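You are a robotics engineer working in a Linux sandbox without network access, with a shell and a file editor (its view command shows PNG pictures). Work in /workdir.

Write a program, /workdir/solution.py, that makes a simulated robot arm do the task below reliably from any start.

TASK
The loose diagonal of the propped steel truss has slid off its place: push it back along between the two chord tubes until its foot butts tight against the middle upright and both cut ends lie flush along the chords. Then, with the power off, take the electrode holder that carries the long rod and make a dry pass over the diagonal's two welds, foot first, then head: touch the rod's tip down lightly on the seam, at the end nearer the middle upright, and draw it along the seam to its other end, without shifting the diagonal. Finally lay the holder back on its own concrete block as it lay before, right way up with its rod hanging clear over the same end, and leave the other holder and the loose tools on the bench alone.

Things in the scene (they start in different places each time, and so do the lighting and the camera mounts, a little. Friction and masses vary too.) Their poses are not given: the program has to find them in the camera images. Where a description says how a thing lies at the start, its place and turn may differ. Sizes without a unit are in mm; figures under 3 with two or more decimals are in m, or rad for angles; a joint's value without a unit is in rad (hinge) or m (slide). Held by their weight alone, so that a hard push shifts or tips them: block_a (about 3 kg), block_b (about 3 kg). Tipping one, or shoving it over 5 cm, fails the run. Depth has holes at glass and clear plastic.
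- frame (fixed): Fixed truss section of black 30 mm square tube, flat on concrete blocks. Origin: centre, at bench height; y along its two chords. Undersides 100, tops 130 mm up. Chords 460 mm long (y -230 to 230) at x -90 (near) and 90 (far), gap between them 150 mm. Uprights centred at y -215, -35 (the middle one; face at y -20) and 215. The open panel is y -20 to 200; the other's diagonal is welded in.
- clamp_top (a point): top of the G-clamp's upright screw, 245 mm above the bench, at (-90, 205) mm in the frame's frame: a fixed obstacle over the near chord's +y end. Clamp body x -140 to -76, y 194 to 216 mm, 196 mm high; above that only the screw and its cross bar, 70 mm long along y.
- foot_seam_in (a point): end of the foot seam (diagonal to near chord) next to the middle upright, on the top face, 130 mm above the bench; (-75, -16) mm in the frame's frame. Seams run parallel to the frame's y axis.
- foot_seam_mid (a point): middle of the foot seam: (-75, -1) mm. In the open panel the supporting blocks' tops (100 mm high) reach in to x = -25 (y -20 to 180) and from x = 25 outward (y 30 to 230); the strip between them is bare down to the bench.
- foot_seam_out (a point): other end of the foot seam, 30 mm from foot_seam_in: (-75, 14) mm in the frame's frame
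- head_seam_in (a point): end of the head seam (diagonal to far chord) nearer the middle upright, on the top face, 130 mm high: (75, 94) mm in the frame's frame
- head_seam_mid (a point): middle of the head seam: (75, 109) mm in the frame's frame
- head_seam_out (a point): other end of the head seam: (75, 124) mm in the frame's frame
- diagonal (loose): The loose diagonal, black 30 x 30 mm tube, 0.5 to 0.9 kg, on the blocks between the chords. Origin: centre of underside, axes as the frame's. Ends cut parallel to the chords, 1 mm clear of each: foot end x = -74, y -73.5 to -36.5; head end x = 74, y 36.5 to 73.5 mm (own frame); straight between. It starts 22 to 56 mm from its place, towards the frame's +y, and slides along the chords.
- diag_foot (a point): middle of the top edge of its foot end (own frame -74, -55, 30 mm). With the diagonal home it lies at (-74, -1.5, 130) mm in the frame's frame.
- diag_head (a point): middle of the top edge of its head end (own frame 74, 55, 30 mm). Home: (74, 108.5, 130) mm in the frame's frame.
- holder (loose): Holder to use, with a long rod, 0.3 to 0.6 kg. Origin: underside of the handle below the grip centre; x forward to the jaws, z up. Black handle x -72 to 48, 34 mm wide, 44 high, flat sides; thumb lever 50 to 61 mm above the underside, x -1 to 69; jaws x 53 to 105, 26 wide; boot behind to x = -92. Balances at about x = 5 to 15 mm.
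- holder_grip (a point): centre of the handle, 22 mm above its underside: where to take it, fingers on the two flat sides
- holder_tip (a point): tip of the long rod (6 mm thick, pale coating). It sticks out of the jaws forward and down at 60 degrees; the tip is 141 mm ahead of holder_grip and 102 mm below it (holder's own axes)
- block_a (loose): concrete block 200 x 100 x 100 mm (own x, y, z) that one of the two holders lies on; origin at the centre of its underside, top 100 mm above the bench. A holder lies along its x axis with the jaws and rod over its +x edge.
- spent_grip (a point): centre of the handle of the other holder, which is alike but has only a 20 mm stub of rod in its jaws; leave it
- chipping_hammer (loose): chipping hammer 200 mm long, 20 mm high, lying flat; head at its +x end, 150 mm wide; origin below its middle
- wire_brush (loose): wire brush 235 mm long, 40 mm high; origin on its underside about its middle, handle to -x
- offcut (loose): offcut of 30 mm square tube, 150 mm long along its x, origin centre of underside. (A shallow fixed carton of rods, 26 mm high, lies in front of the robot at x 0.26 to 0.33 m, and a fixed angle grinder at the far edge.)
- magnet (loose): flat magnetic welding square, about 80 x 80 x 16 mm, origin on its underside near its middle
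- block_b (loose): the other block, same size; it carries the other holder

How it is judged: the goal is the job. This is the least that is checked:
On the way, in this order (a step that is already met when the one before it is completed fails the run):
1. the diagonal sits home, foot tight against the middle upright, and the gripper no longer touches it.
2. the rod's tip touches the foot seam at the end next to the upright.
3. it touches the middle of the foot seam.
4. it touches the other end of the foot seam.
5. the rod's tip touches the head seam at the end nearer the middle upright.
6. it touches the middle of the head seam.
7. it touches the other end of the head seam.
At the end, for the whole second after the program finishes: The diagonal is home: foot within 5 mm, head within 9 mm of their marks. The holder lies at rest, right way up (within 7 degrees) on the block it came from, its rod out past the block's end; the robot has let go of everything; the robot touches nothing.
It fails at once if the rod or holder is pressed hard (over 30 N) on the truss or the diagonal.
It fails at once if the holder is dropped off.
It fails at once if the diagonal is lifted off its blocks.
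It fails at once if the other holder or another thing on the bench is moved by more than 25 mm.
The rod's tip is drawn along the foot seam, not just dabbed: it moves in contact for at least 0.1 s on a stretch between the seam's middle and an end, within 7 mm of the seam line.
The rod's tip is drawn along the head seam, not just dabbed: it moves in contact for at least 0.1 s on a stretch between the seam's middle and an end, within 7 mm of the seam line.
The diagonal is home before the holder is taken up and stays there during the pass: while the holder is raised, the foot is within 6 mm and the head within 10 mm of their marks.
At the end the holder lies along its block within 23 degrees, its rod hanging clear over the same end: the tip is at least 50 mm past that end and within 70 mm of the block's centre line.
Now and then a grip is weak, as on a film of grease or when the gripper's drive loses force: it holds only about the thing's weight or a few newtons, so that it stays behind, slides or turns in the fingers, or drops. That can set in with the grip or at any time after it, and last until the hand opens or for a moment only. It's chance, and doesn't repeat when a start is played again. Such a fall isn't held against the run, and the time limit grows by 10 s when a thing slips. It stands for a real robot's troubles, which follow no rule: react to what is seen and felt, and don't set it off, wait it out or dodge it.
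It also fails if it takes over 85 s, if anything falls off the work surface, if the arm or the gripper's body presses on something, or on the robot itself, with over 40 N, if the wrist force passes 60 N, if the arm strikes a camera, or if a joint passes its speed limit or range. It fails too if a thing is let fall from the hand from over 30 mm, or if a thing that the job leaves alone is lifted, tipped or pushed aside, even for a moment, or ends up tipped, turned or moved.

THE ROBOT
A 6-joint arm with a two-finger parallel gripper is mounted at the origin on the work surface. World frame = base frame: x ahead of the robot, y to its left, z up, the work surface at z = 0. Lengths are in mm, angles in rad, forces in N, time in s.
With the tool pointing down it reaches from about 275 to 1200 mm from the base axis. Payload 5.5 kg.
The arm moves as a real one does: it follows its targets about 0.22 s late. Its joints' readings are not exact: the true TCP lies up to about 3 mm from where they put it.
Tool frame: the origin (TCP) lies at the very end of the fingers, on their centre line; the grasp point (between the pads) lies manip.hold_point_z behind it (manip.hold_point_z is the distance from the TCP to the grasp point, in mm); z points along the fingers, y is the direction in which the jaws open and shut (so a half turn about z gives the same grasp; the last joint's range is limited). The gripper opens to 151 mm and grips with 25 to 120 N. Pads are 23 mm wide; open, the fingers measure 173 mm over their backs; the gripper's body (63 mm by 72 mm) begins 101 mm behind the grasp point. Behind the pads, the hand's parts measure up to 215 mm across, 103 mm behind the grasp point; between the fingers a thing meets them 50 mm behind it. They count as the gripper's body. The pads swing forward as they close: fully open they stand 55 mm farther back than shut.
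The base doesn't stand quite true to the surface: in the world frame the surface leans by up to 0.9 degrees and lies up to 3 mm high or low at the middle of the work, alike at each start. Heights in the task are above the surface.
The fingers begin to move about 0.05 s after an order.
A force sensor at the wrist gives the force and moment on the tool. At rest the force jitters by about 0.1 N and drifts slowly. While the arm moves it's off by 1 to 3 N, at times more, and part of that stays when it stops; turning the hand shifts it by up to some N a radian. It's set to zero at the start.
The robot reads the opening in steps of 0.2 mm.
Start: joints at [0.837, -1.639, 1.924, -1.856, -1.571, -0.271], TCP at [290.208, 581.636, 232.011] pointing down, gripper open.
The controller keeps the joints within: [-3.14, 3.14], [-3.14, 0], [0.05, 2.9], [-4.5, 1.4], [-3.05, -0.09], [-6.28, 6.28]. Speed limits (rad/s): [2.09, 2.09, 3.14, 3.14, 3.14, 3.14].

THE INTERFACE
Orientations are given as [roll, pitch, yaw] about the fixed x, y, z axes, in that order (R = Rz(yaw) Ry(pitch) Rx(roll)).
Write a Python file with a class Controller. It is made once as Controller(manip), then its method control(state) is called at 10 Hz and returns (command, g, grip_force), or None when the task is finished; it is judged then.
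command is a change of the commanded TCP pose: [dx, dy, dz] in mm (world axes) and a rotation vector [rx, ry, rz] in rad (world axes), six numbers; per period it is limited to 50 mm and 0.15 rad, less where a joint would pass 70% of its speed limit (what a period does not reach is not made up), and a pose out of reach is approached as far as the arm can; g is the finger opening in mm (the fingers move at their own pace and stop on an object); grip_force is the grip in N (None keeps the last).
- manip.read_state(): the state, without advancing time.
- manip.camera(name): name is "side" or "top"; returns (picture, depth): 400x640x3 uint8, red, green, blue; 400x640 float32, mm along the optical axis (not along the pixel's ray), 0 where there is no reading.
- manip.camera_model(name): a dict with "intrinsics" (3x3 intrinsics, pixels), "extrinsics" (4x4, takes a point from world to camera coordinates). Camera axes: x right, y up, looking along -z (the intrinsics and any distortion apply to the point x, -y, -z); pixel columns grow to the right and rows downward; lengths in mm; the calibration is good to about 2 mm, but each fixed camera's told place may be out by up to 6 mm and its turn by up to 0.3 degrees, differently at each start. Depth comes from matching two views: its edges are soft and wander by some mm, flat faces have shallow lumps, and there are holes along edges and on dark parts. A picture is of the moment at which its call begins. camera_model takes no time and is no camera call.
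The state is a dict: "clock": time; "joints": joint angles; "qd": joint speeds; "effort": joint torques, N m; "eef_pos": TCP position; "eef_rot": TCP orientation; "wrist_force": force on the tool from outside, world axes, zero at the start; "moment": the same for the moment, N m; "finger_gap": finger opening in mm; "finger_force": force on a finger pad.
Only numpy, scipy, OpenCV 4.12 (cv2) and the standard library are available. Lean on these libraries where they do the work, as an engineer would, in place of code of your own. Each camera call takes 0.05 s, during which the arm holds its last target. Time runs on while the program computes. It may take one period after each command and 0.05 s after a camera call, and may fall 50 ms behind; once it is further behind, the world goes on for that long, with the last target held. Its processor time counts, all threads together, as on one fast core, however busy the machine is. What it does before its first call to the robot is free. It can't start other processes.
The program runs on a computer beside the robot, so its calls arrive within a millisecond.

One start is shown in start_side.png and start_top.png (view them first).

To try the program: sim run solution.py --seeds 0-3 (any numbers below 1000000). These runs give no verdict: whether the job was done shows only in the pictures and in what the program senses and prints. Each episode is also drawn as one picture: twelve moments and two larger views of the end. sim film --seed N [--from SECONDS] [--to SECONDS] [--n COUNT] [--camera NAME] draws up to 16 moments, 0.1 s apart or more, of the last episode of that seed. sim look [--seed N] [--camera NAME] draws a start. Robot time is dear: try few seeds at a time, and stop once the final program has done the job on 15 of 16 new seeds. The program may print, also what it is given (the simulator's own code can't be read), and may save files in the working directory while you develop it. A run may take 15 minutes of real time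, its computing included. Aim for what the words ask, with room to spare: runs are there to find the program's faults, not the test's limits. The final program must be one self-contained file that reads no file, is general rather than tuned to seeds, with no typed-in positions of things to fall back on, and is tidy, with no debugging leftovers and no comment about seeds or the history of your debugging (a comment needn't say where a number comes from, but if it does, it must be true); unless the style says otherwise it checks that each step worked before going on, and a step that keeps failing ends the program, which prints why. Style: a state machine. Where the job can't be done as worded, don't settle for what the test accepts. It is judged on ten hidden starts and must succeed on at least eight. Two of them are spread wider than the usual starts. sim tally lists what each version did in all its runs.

```bash
cd /workdir; ls -la; sim --help; nproc; python3 -c "import numpy,scipy,cv2;print(numpy.__version__,scipy.__version__,cv2.__version__)"; python3 -c "import matplotlib"
```

View /workdir/start_side.png

View /workdir/start_top.png

```text
total 728
drwxr-xr-x  3 agent agent   4096 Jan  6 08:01 .
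drwxr-xr-x 23 root  root    4096 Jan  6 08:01 ..
drwxr-xr-x  2 agent agent   4096 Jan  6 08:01 pics
-rw-r--r--  1 agent agent 377114 Jan  1  1970 start_side.png
-rw-r--r--  1 agent agent 350781 Jan  1  1970 start_top.png
usage: sim [-h] {run,look,film,tally} ...

positional arguments:
  {run,look,film,tally}

options:
  -h, --help            show this help message and exit
4
2.3.5 1.16.1 4.12.0
Traceback (most recent call last):
  File "<string>", line 1, in <module>
    import matplotlib
ModuleNotFoundError: No module named 'matplotlib'
```

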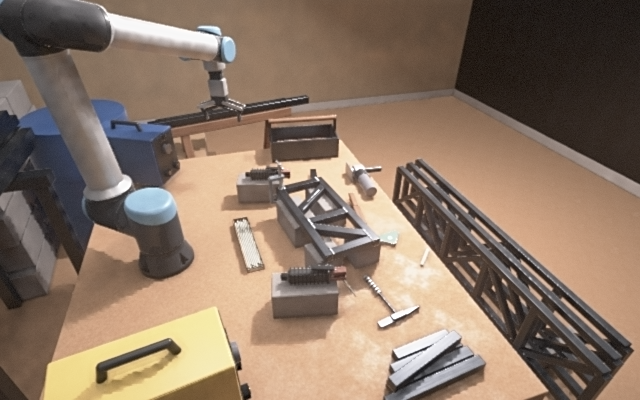

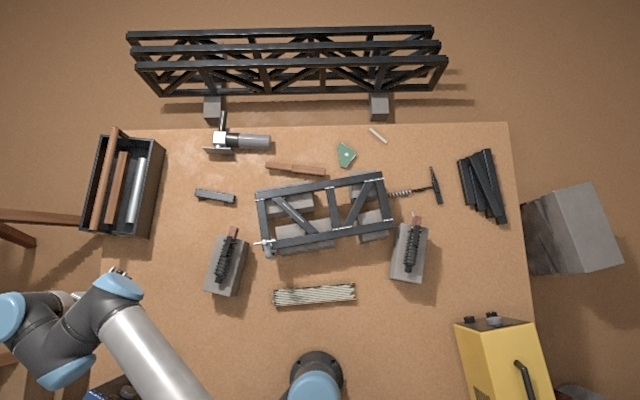

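```bash
cd /workdir; for c in run look film tally; do sim $c --help; done; ls pics
mkdir -p data; cat > grab.py <<'E'
import numpy as np, pickle, time, os
class Controller:
    def __init__(s, manip):
        s.m=manip
        print([a for a in dir(manip) if not a.startswith('_')], manip.hold_point_z)
    def control(s, st):
        d={'state':st}
        for n in ('top','side'):
            d[n]=[s.m.camera(n) for i in range(4)]
            d[n+'_model']=s.m.camera_model(n)
        k=len([f for f in os.listdir('/workdir/data') if f.startswith('g')])
        fn='/workdir/data/g%d.pkl'%int(time.time()*1000%1e9)
        pickle.dump(d,open(fn,'wb'))
        print(fn,st,d['top_model'],d['side_model'])
        return None
E
sim run grab.py --seeds 0-1; ls data pics
```

```text
usage: sim run [-h] [--seeds SEEDS] [--film] program

positional arguments:
  program

options:
  -h, --help     show this help message and exit
  --seeds SEEDS
  --film
usage: sim look [-h] [--seed SEED] [--camera CAMERA]

options:
  -h, --help       show this help message and exit
  --seed SEED
  --camera CAMERA
usage: sim film [-h] [--seed SEED] [--from START] [--to STOP] [--n N]
                [--camera CAMERA]

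options:
  -h, --help       show this help message and exit
  --seed SEED
  --from START
  --to STOP
  --n N
  --camera CAMERA
usage: sim tally [-h] [program]

positional arguments:
  program

options:
  -h, --help  show this help message and exit
seed 0: ran (1.7 s)
  peaks (forces smoothed over 0.04 s; joint_speed as a share of its limit): {'wrist_N': 0.03, 'joint_speed': 0.0}
  printed:
    ['Unreachable', 'camera', 'camera_model', 'hold_point_z', 'read_state'] 18.0
    /workdir/data/g222530518.pkl {'clock': 0.0, 'joints': array([ 0.83699281, -1.6387037 ,  1.92421365, -1.85629749, -1.57080095,
           -0.27101872]), 'qd': array([ 6.32007283e-04, -2.99447890e-04, -7.26066999e-04, -3.96963327e-04,
           -9.27723059e-04, -7.82526578e-05]), 'effort': array([ 6.14695634e-02, -3.96271003e+01, -4.72928398e+01, -4.55749188e+00,
            3.01245163e-03,  2.75877325e-03]), 'eef_pos': array([290.20654196, 581.62687178, 232.00376835]), 'eef_rot': array([3.14159056e+00, 9.71030150e-06, 1.10801153e+00]), 'wrist_force': array([0., 0., 0.]), 'moment': array([-6.73817462e-05, -9.48082696e-04,  5.73505083e-04]), 'finger_force': 0.0, 'finger_gap': 150.72} {'intrinsics': array([[368.35511244,   0.        , 322.03691658],
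           [  0.        , 368.35511244, 204.20883069],
           [  0.        ,   0.        ,   1.        ]]), 'extrinsics': array([[-7.28974236e-03, -9.99941785e-01,  7.95524029e-03,
            -2.67550646e+01],
           [ 9.80443862e-01, -5.58255511e-03,  1.96719769e-01,
            -6.12288975e+02],
           [-1.96663907e-01,  9.23370295e-03,  9.80427482e-01,
            -1.26556345e+03],
           [ 0.00000000e+00,  0.00000000e+00,  0.00000000e+00,
             1.00000000e+00]])} {'intrinsics': array([[370.53077356,   0.        , 319.7567534 ],
           [  0.        , 370.53077356, 201.3037489 ],
           [  0.        ,   0.        ,   1.        ]]), 'extrinsics': array([[ 9.55177090e-01, -2.95864078e-01,  1.00585180e-02,
            -5.77762333e+02],
           [ 1.57981543e-01,  5.38178617e-01,  8.27892268e-01,
            -2.07114167e+02],
           [-2.50356862e-01, -7.89194668e-01,  5.60796949e-01,
            -1.33936769e+03],
           [ 0.00000000e+00,  0.00000000e+00,  0.00000000e+00,
             1.00000000e+00]])}
seed 1: ran (1.7 s)
  peaks (forces smoothed over 0.04 s; joint_speed as a share of its limit): {'wrist_N': 0.03, 'joint_speed': 0.0}
  printed:
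    ['Unreachable', 'camera', 'camera_model', 'hold_point_z', 'read_state'] 18.0
    /workdir/data/g222530607.pkl {'clock': 0.0, 'joints': array([ 0.83700154, -1.6386957 ,  1.92420148, -1.85630617, -1.57079848,
           -0.27099564]), 'qd': array([-2.58312870e-05,  1.64282423e-04, -5.85761373e-04, -4.06372720e-05,
            9.02836340e-04,  7.51788547e-04]), 'effort': array([ 6.30177154e-02, -3.96364619e+01, -4.72893064e+01, -4.55643166e+00,
            1.09014893e-02,  6.55132206e-03]), 'eef_pos': array([290.20790186, 581.6380114 , 232.00792969]), 'eef_rot': array([ 3.14158949e+00, -3.33798453e-06,  1.10799718e+00]), 'wrist_force': array([0., 0., 0.]), 'moment': array([0.01098882, 0.00732546, 0.00414071]), 'finger_force': 0.0, 'finger_gap': 150.72} {'intrinsics': array([[368.35511244,   0.        , 322.03691658],
           [  0.        , 368.35511244, 204.20883069],
           [  0.        ,   0.        ,   1.        ]]), 'extrinsics': array([[-3.98736466e-02, -9.99200745e-01, -2.82213490e-03,
             9.43827373e+00],
           [ 9.78153361e-01, -3.96101302e-02,  2.04076065e-01,
            -6.08844001e+02],
           [-2.04024741e-01,  5.37677615e-03,  9.78950967e-01,
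            -1.28520535e+03],
           [ 0.00000000e+00,  0.00000000e+00,  0.00000000e+00,
             1.00000000e+00]])} {'intrinsics': array([[370.53077356,   0.        , 319.7567534 ],
           [  0.        , 370.53077356, 201.3037489 ],
           [  0.        ,   0.        ,   1.        ]]), 'extrinsics': array([[ 9.48757168e-01, -3.15369495e-01, -2.00478782e-02,
            -5.64730797e+02],
           [ 1.95533456e-01,  5.36036939e-01,  8.21237522e-01,
            -2.32094915e+02],
           [-2.48246859e-01, -7.83075017e-01,  5.70234175e-01,
            -1.33880654e+03],
           [ 0.00000000e+00,  0.00000000e+00,  0.00000000e+00,
             1.00000000e+00]])}
2 run
data:
g222530518.pkl
g222530607.pkl

pics:
```

```bash
cd /workdir; cat > grab.py <<'E'
import numpy as np, pickle, time, os
class Controller:
    def __init__(s, manip):
        s.m=manip
    def control(s, st):
        d={'state':st}
        for n in ('top','side'):
            d[n]=[s.m.camera(n) for i in range(4)]
            d[n+'_model']=s.m.camera_model(n)
        fn='/workdir/data/t%d_%d.pkl'%(int(time.time()*1000%1e9),os.getpid())
        pickle.dump(d,open(fn,'wb'))
        print(fn)
        return None
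E
mv data/g222530518.pkl data/s0.pkl; mv data/g222530607.pkl data/s1.pkl
sim run grab.py --seeds 2-11 > o.txt; python3 - <<'E'
import re,os
t=open('o.txt').read()
for s,f in re.findall(r'seed (\d+):.*?(/workdir/data/\S+pkl)',t,re.S): os.rename(f,'data/s%s.pkl'%s)
E
ls data
cat > v.py <<'E'
import pickle,cv2,numpy as np
ims=[]
for i in range(12):
    d=pickle.load(open(f'data/s{i}.pkl','rb'))
    ims.append(cv2.resize(d['top'][0][0][110:340,150:490,::-1],None,fx=1.5,fy=1.5,interpolation=cv2.INTER_CUBIC))
cv2.imwrite('pics/all.png',np.vstack([np.hstack(ims[i*3:i*3+3]) for i in range(4)]))
d=pickle.load(open(f'data/s0.pkl','rb'))
a=d['top'][0][0][130:320,180:460,::-1]; z=d['top'][0][1][130:320,180:460]
c=cv2.applyColorMap(np.clip((1450-z)/350*255,0,255).astype(np.uint8),cv2.COLORMAP_TURBO); c[z==0]=0
cv2.imwrite('pics/z.png',cv2.resize(np.vstack([a,c]),None,fx=4,fy=4,interpolation=cv2.INTER_NEAREST))
E
python3 v.py
```

View /workdir/pics/all.png

View /workdir/pics/z.png

```text
s0.pkl
s1.pkl
s10.pkl
s11.pkl
s2.pkl
s3.pkl
s4.pkl
s5.pkl
s6.pkl
s7.pkl
s8.pkl
s9.pkl
```

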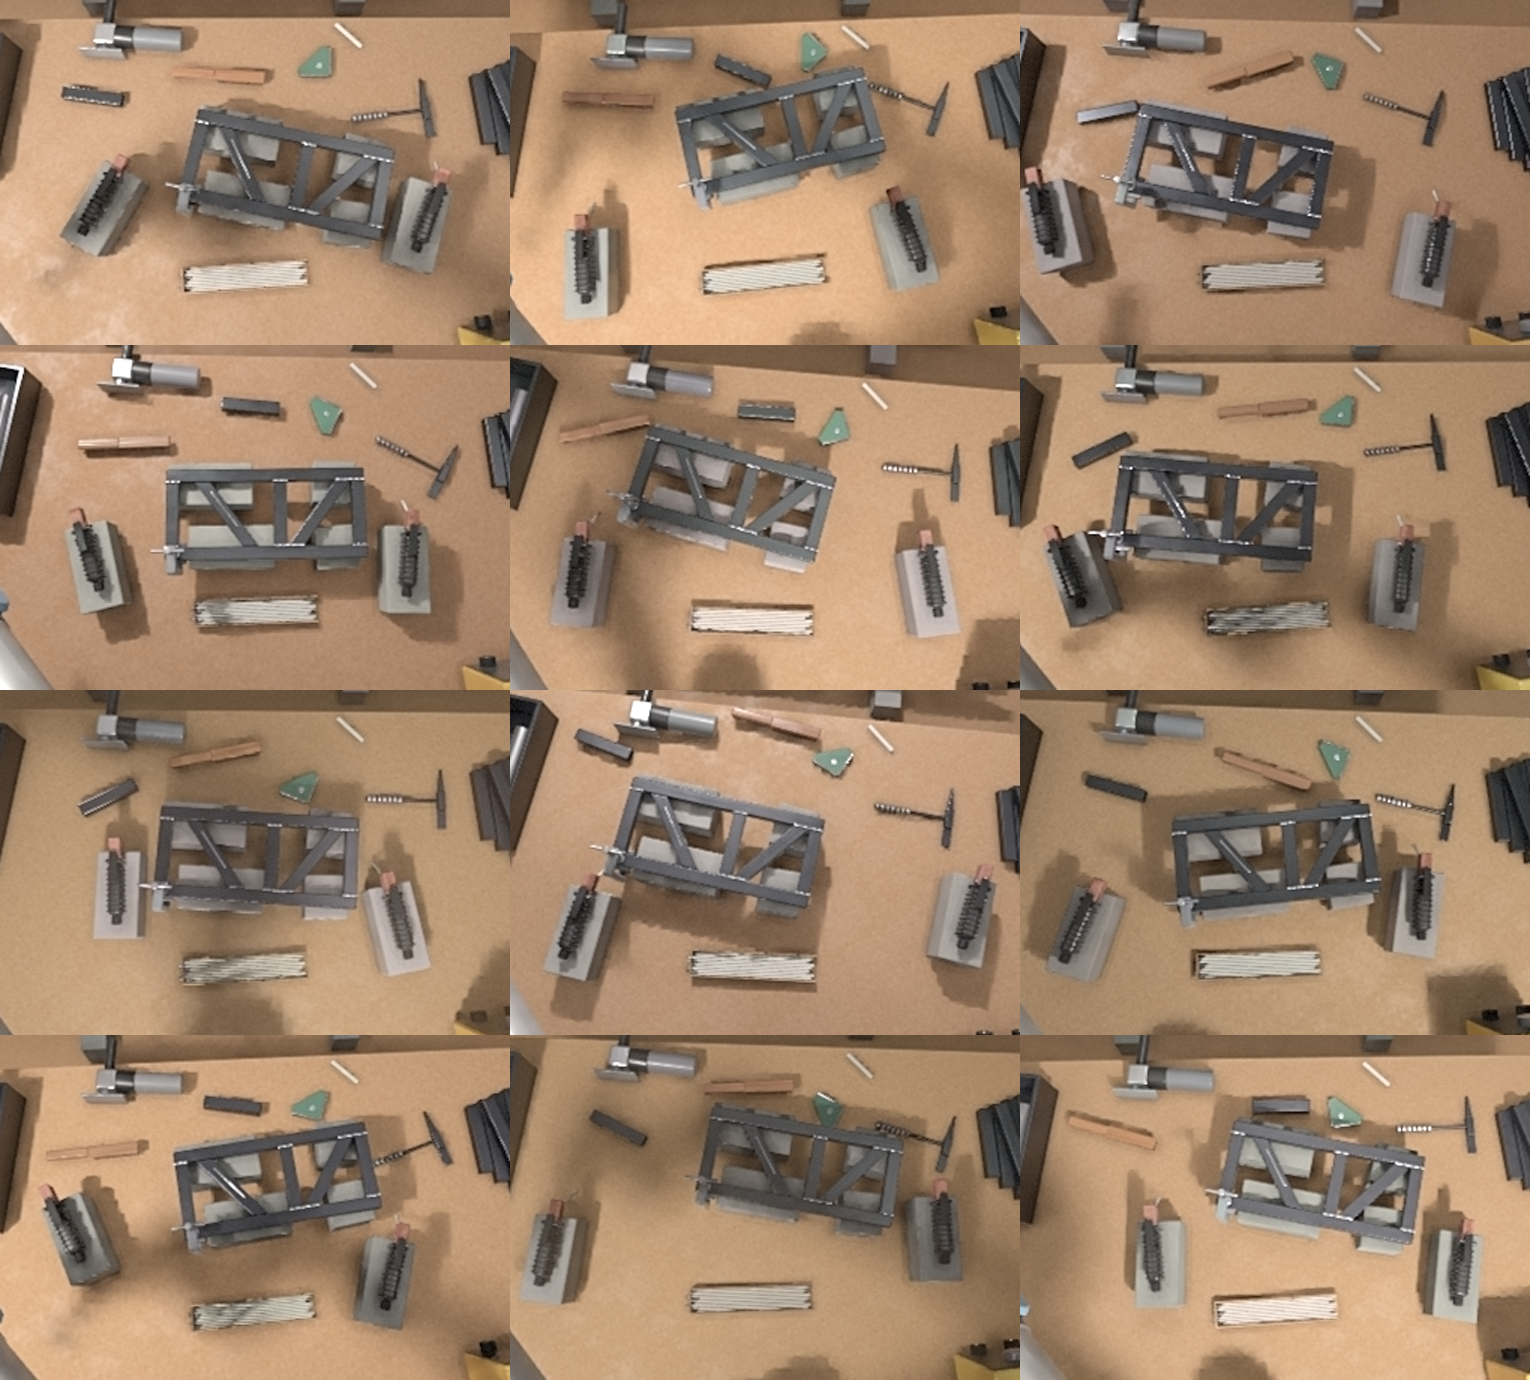

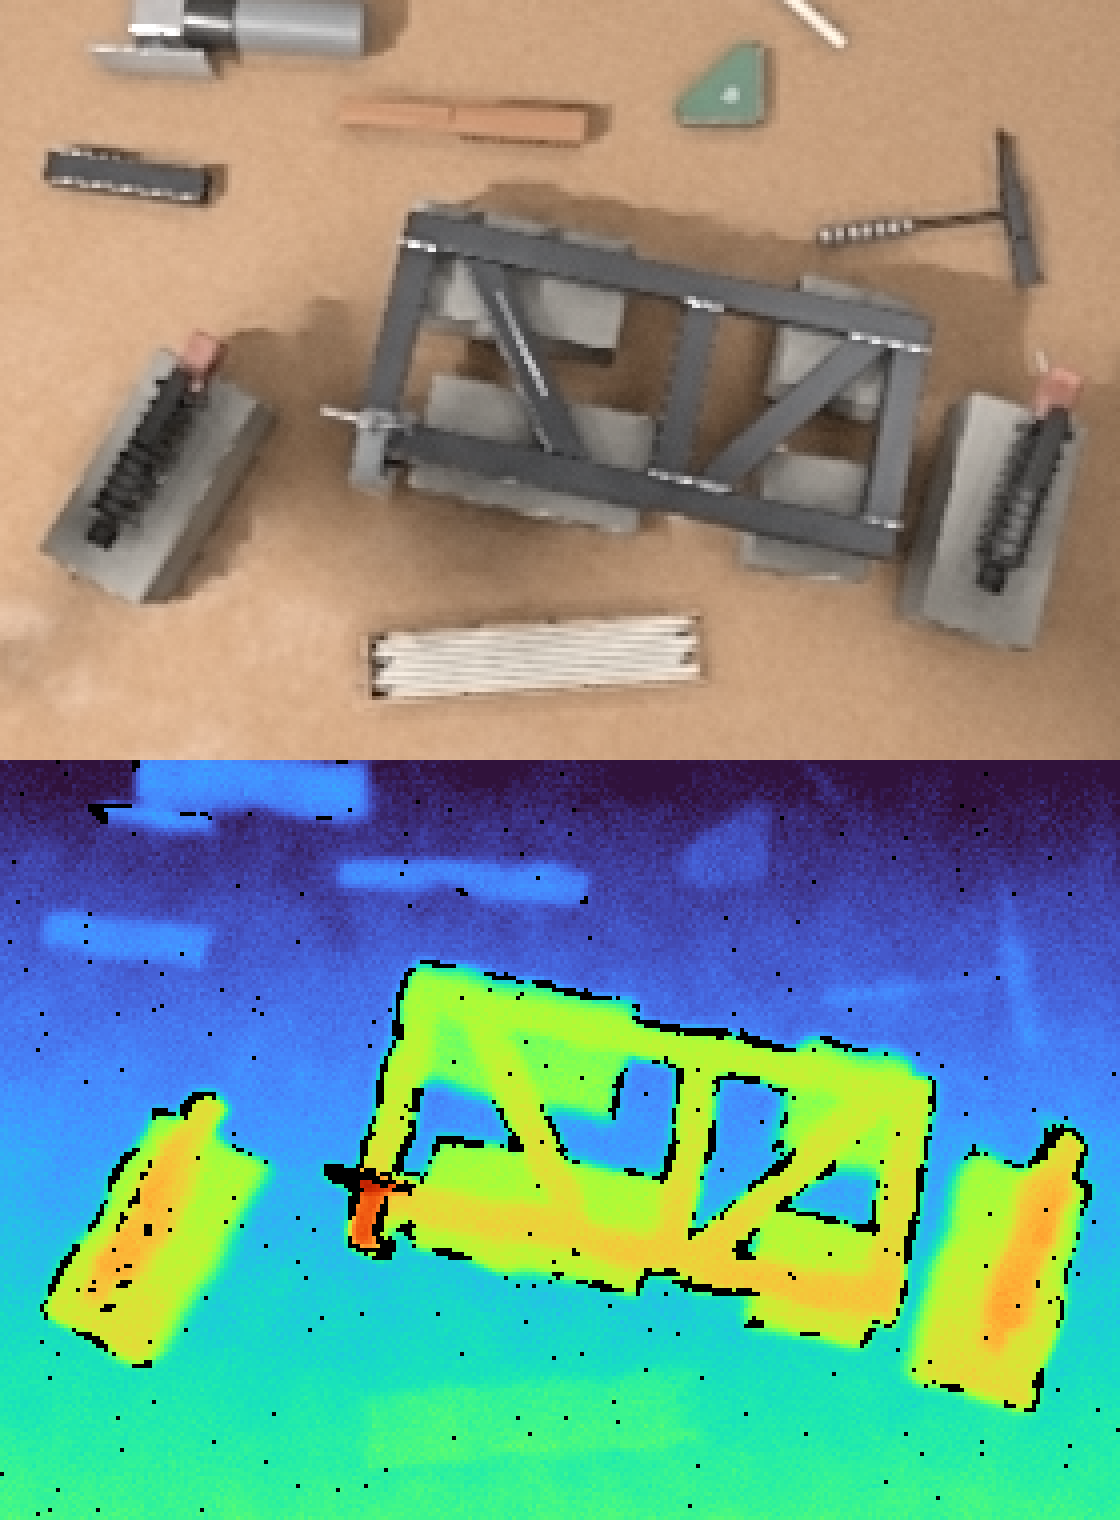

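```bash
cd /workdir; cat > u.py <<'E'
import pickle,cv2,numpy as np
def load(i): return pickle.load(open(f'data/s{i}.pkl','rb'))
def cloud(z,m):
    K=m['intrinsics'];T=np.linalg.inv(m['extrinsics'])
    v,u=np.mgrid[:400,:640]
    p=np.stack([(u-K[0,2])/K[0,0]*z,-(v-K[1,2])/K[1,1]*z,-z],-1)
    return p@T[:3,:3].T+T[:3,3]
def proj(P,m):
    K=m['intrinsics'];E=m['extrinsics'];q=P@E[:3,:3].T+E[:3,3]
    return np.stack([K[0,0]*q[...,0]/-q[...,2]+K[0,2],K[1,1]*q[...,1]/q[...,2]+K[1,2]],-1)
def avg(d,n):
    im=np.mean([a[0] for a in d[n]],0); Z=np.array([a[1] for a in d[n]]); c=(Z>0).sum(0)
    return im,Z.sum(0)/np.maximum(c,1)
E
cat > v.py <<'E'
from u import *
ims=[]
for i in range(12):
    d=load(i)
    ims.append(cv2.resize(avg(d,'side')[0].astype(np.uint8)[140:340,210:420,::-1],None,fx=2.3,fy=2.3,interpolation=cv2.INTER_CUBIC))
cv2.imwrite('pics/all.png',np.vstack([np.hstack(ims[i*4:i*4+4]) for i in range(3)]))
ims=[]
for i in range(4):
  d=load(i); row=[]
  for n in ('top','side'):
    im,z=avg(d,n);P=cloud(z,d[n+'_model'])
    m=(z>0)&(abs(P[...,2])<20)&(P[...,0]>150)&(P[...,0]<850)&(abs(P[...,1])<550)
    for k in range(4):
        A=np.c_[P[m][:,0]-550,P[m][:,1],np.ones(m.sum())];c=np.linalg.lstsq(A,P[m][:,2],rcond=None)[0]
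        r=P[...,2]-(c[0]*(P[...,0]-550)+c[1]*P[...,1]+c[2]); m&=abs(r)<5
    print(i,n,np.degrees(c[:2]),c[2],r[m].std(),np.linalg.inv(d[n+'_model']['extrinsics'])[:3,3], np.std((d[n][0][1]-d[n][1][1])[m&(d[n][0][1]>0)&(d[n][1][1]>0)]))
    row.append(cv2.applyColorMap(np.clip(r*12+128,0,255).astype(np.uint8),cv2.COLORMAP_TURBO))
  ims.append(np.hstack(row))
cv2.imwrite('pics/z.png',np.vstack(ims))
E
python3 v.py
```

View /workdir/pics/all.png

View /workdir/pics/z.png

```text
0 top [ 0.0532486 -0.2980222] -4.809034940365177 2.023388151189932 [ 351.22927718  -18.48580698 1361.45537923] 4.4149146
0 side [-0.17995231 -0.17833037] -4.409757319711189 1.865139298667723 [  249.26566755 -1116.49654576   928.39296615] 4.909773
1 top [ 0.00165396 -0.06321833] -4.206021489580095 2.021416860724667 [ 333.70545561   -7.77539855 1382.43014214] 4.528921
1 side [-0.12848695 -0.23663331] -9.489662216650341 1.8732998906687564 [  248.82019351 -1102.07337302   942.71664232] 4.5133114
2 top [ 0.22645574 -0.30266781] -2.2812719831945674 2.038019829523958 [ 345.13039731    9.21440164 1387.63789062] 4.602733
2 side [ 0.3894542  -0.20366937] -1.1091896050103256 1.9805683844912159 [  245.0752241  -1097.9995136    964.44387195] 4.804213
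3 top [ 0.01452648 -0.57879291] 4.967824264901061 2.113076395857607 [ 358.15929366   -7.5774819  1388.66942543] 4.5184283
3 side [ 0.12527589 -0.56214964] -7.867865623060521 1.8699739399665603 [  228.811589   -1092.63820633   928.91471207] 4.6064806
```

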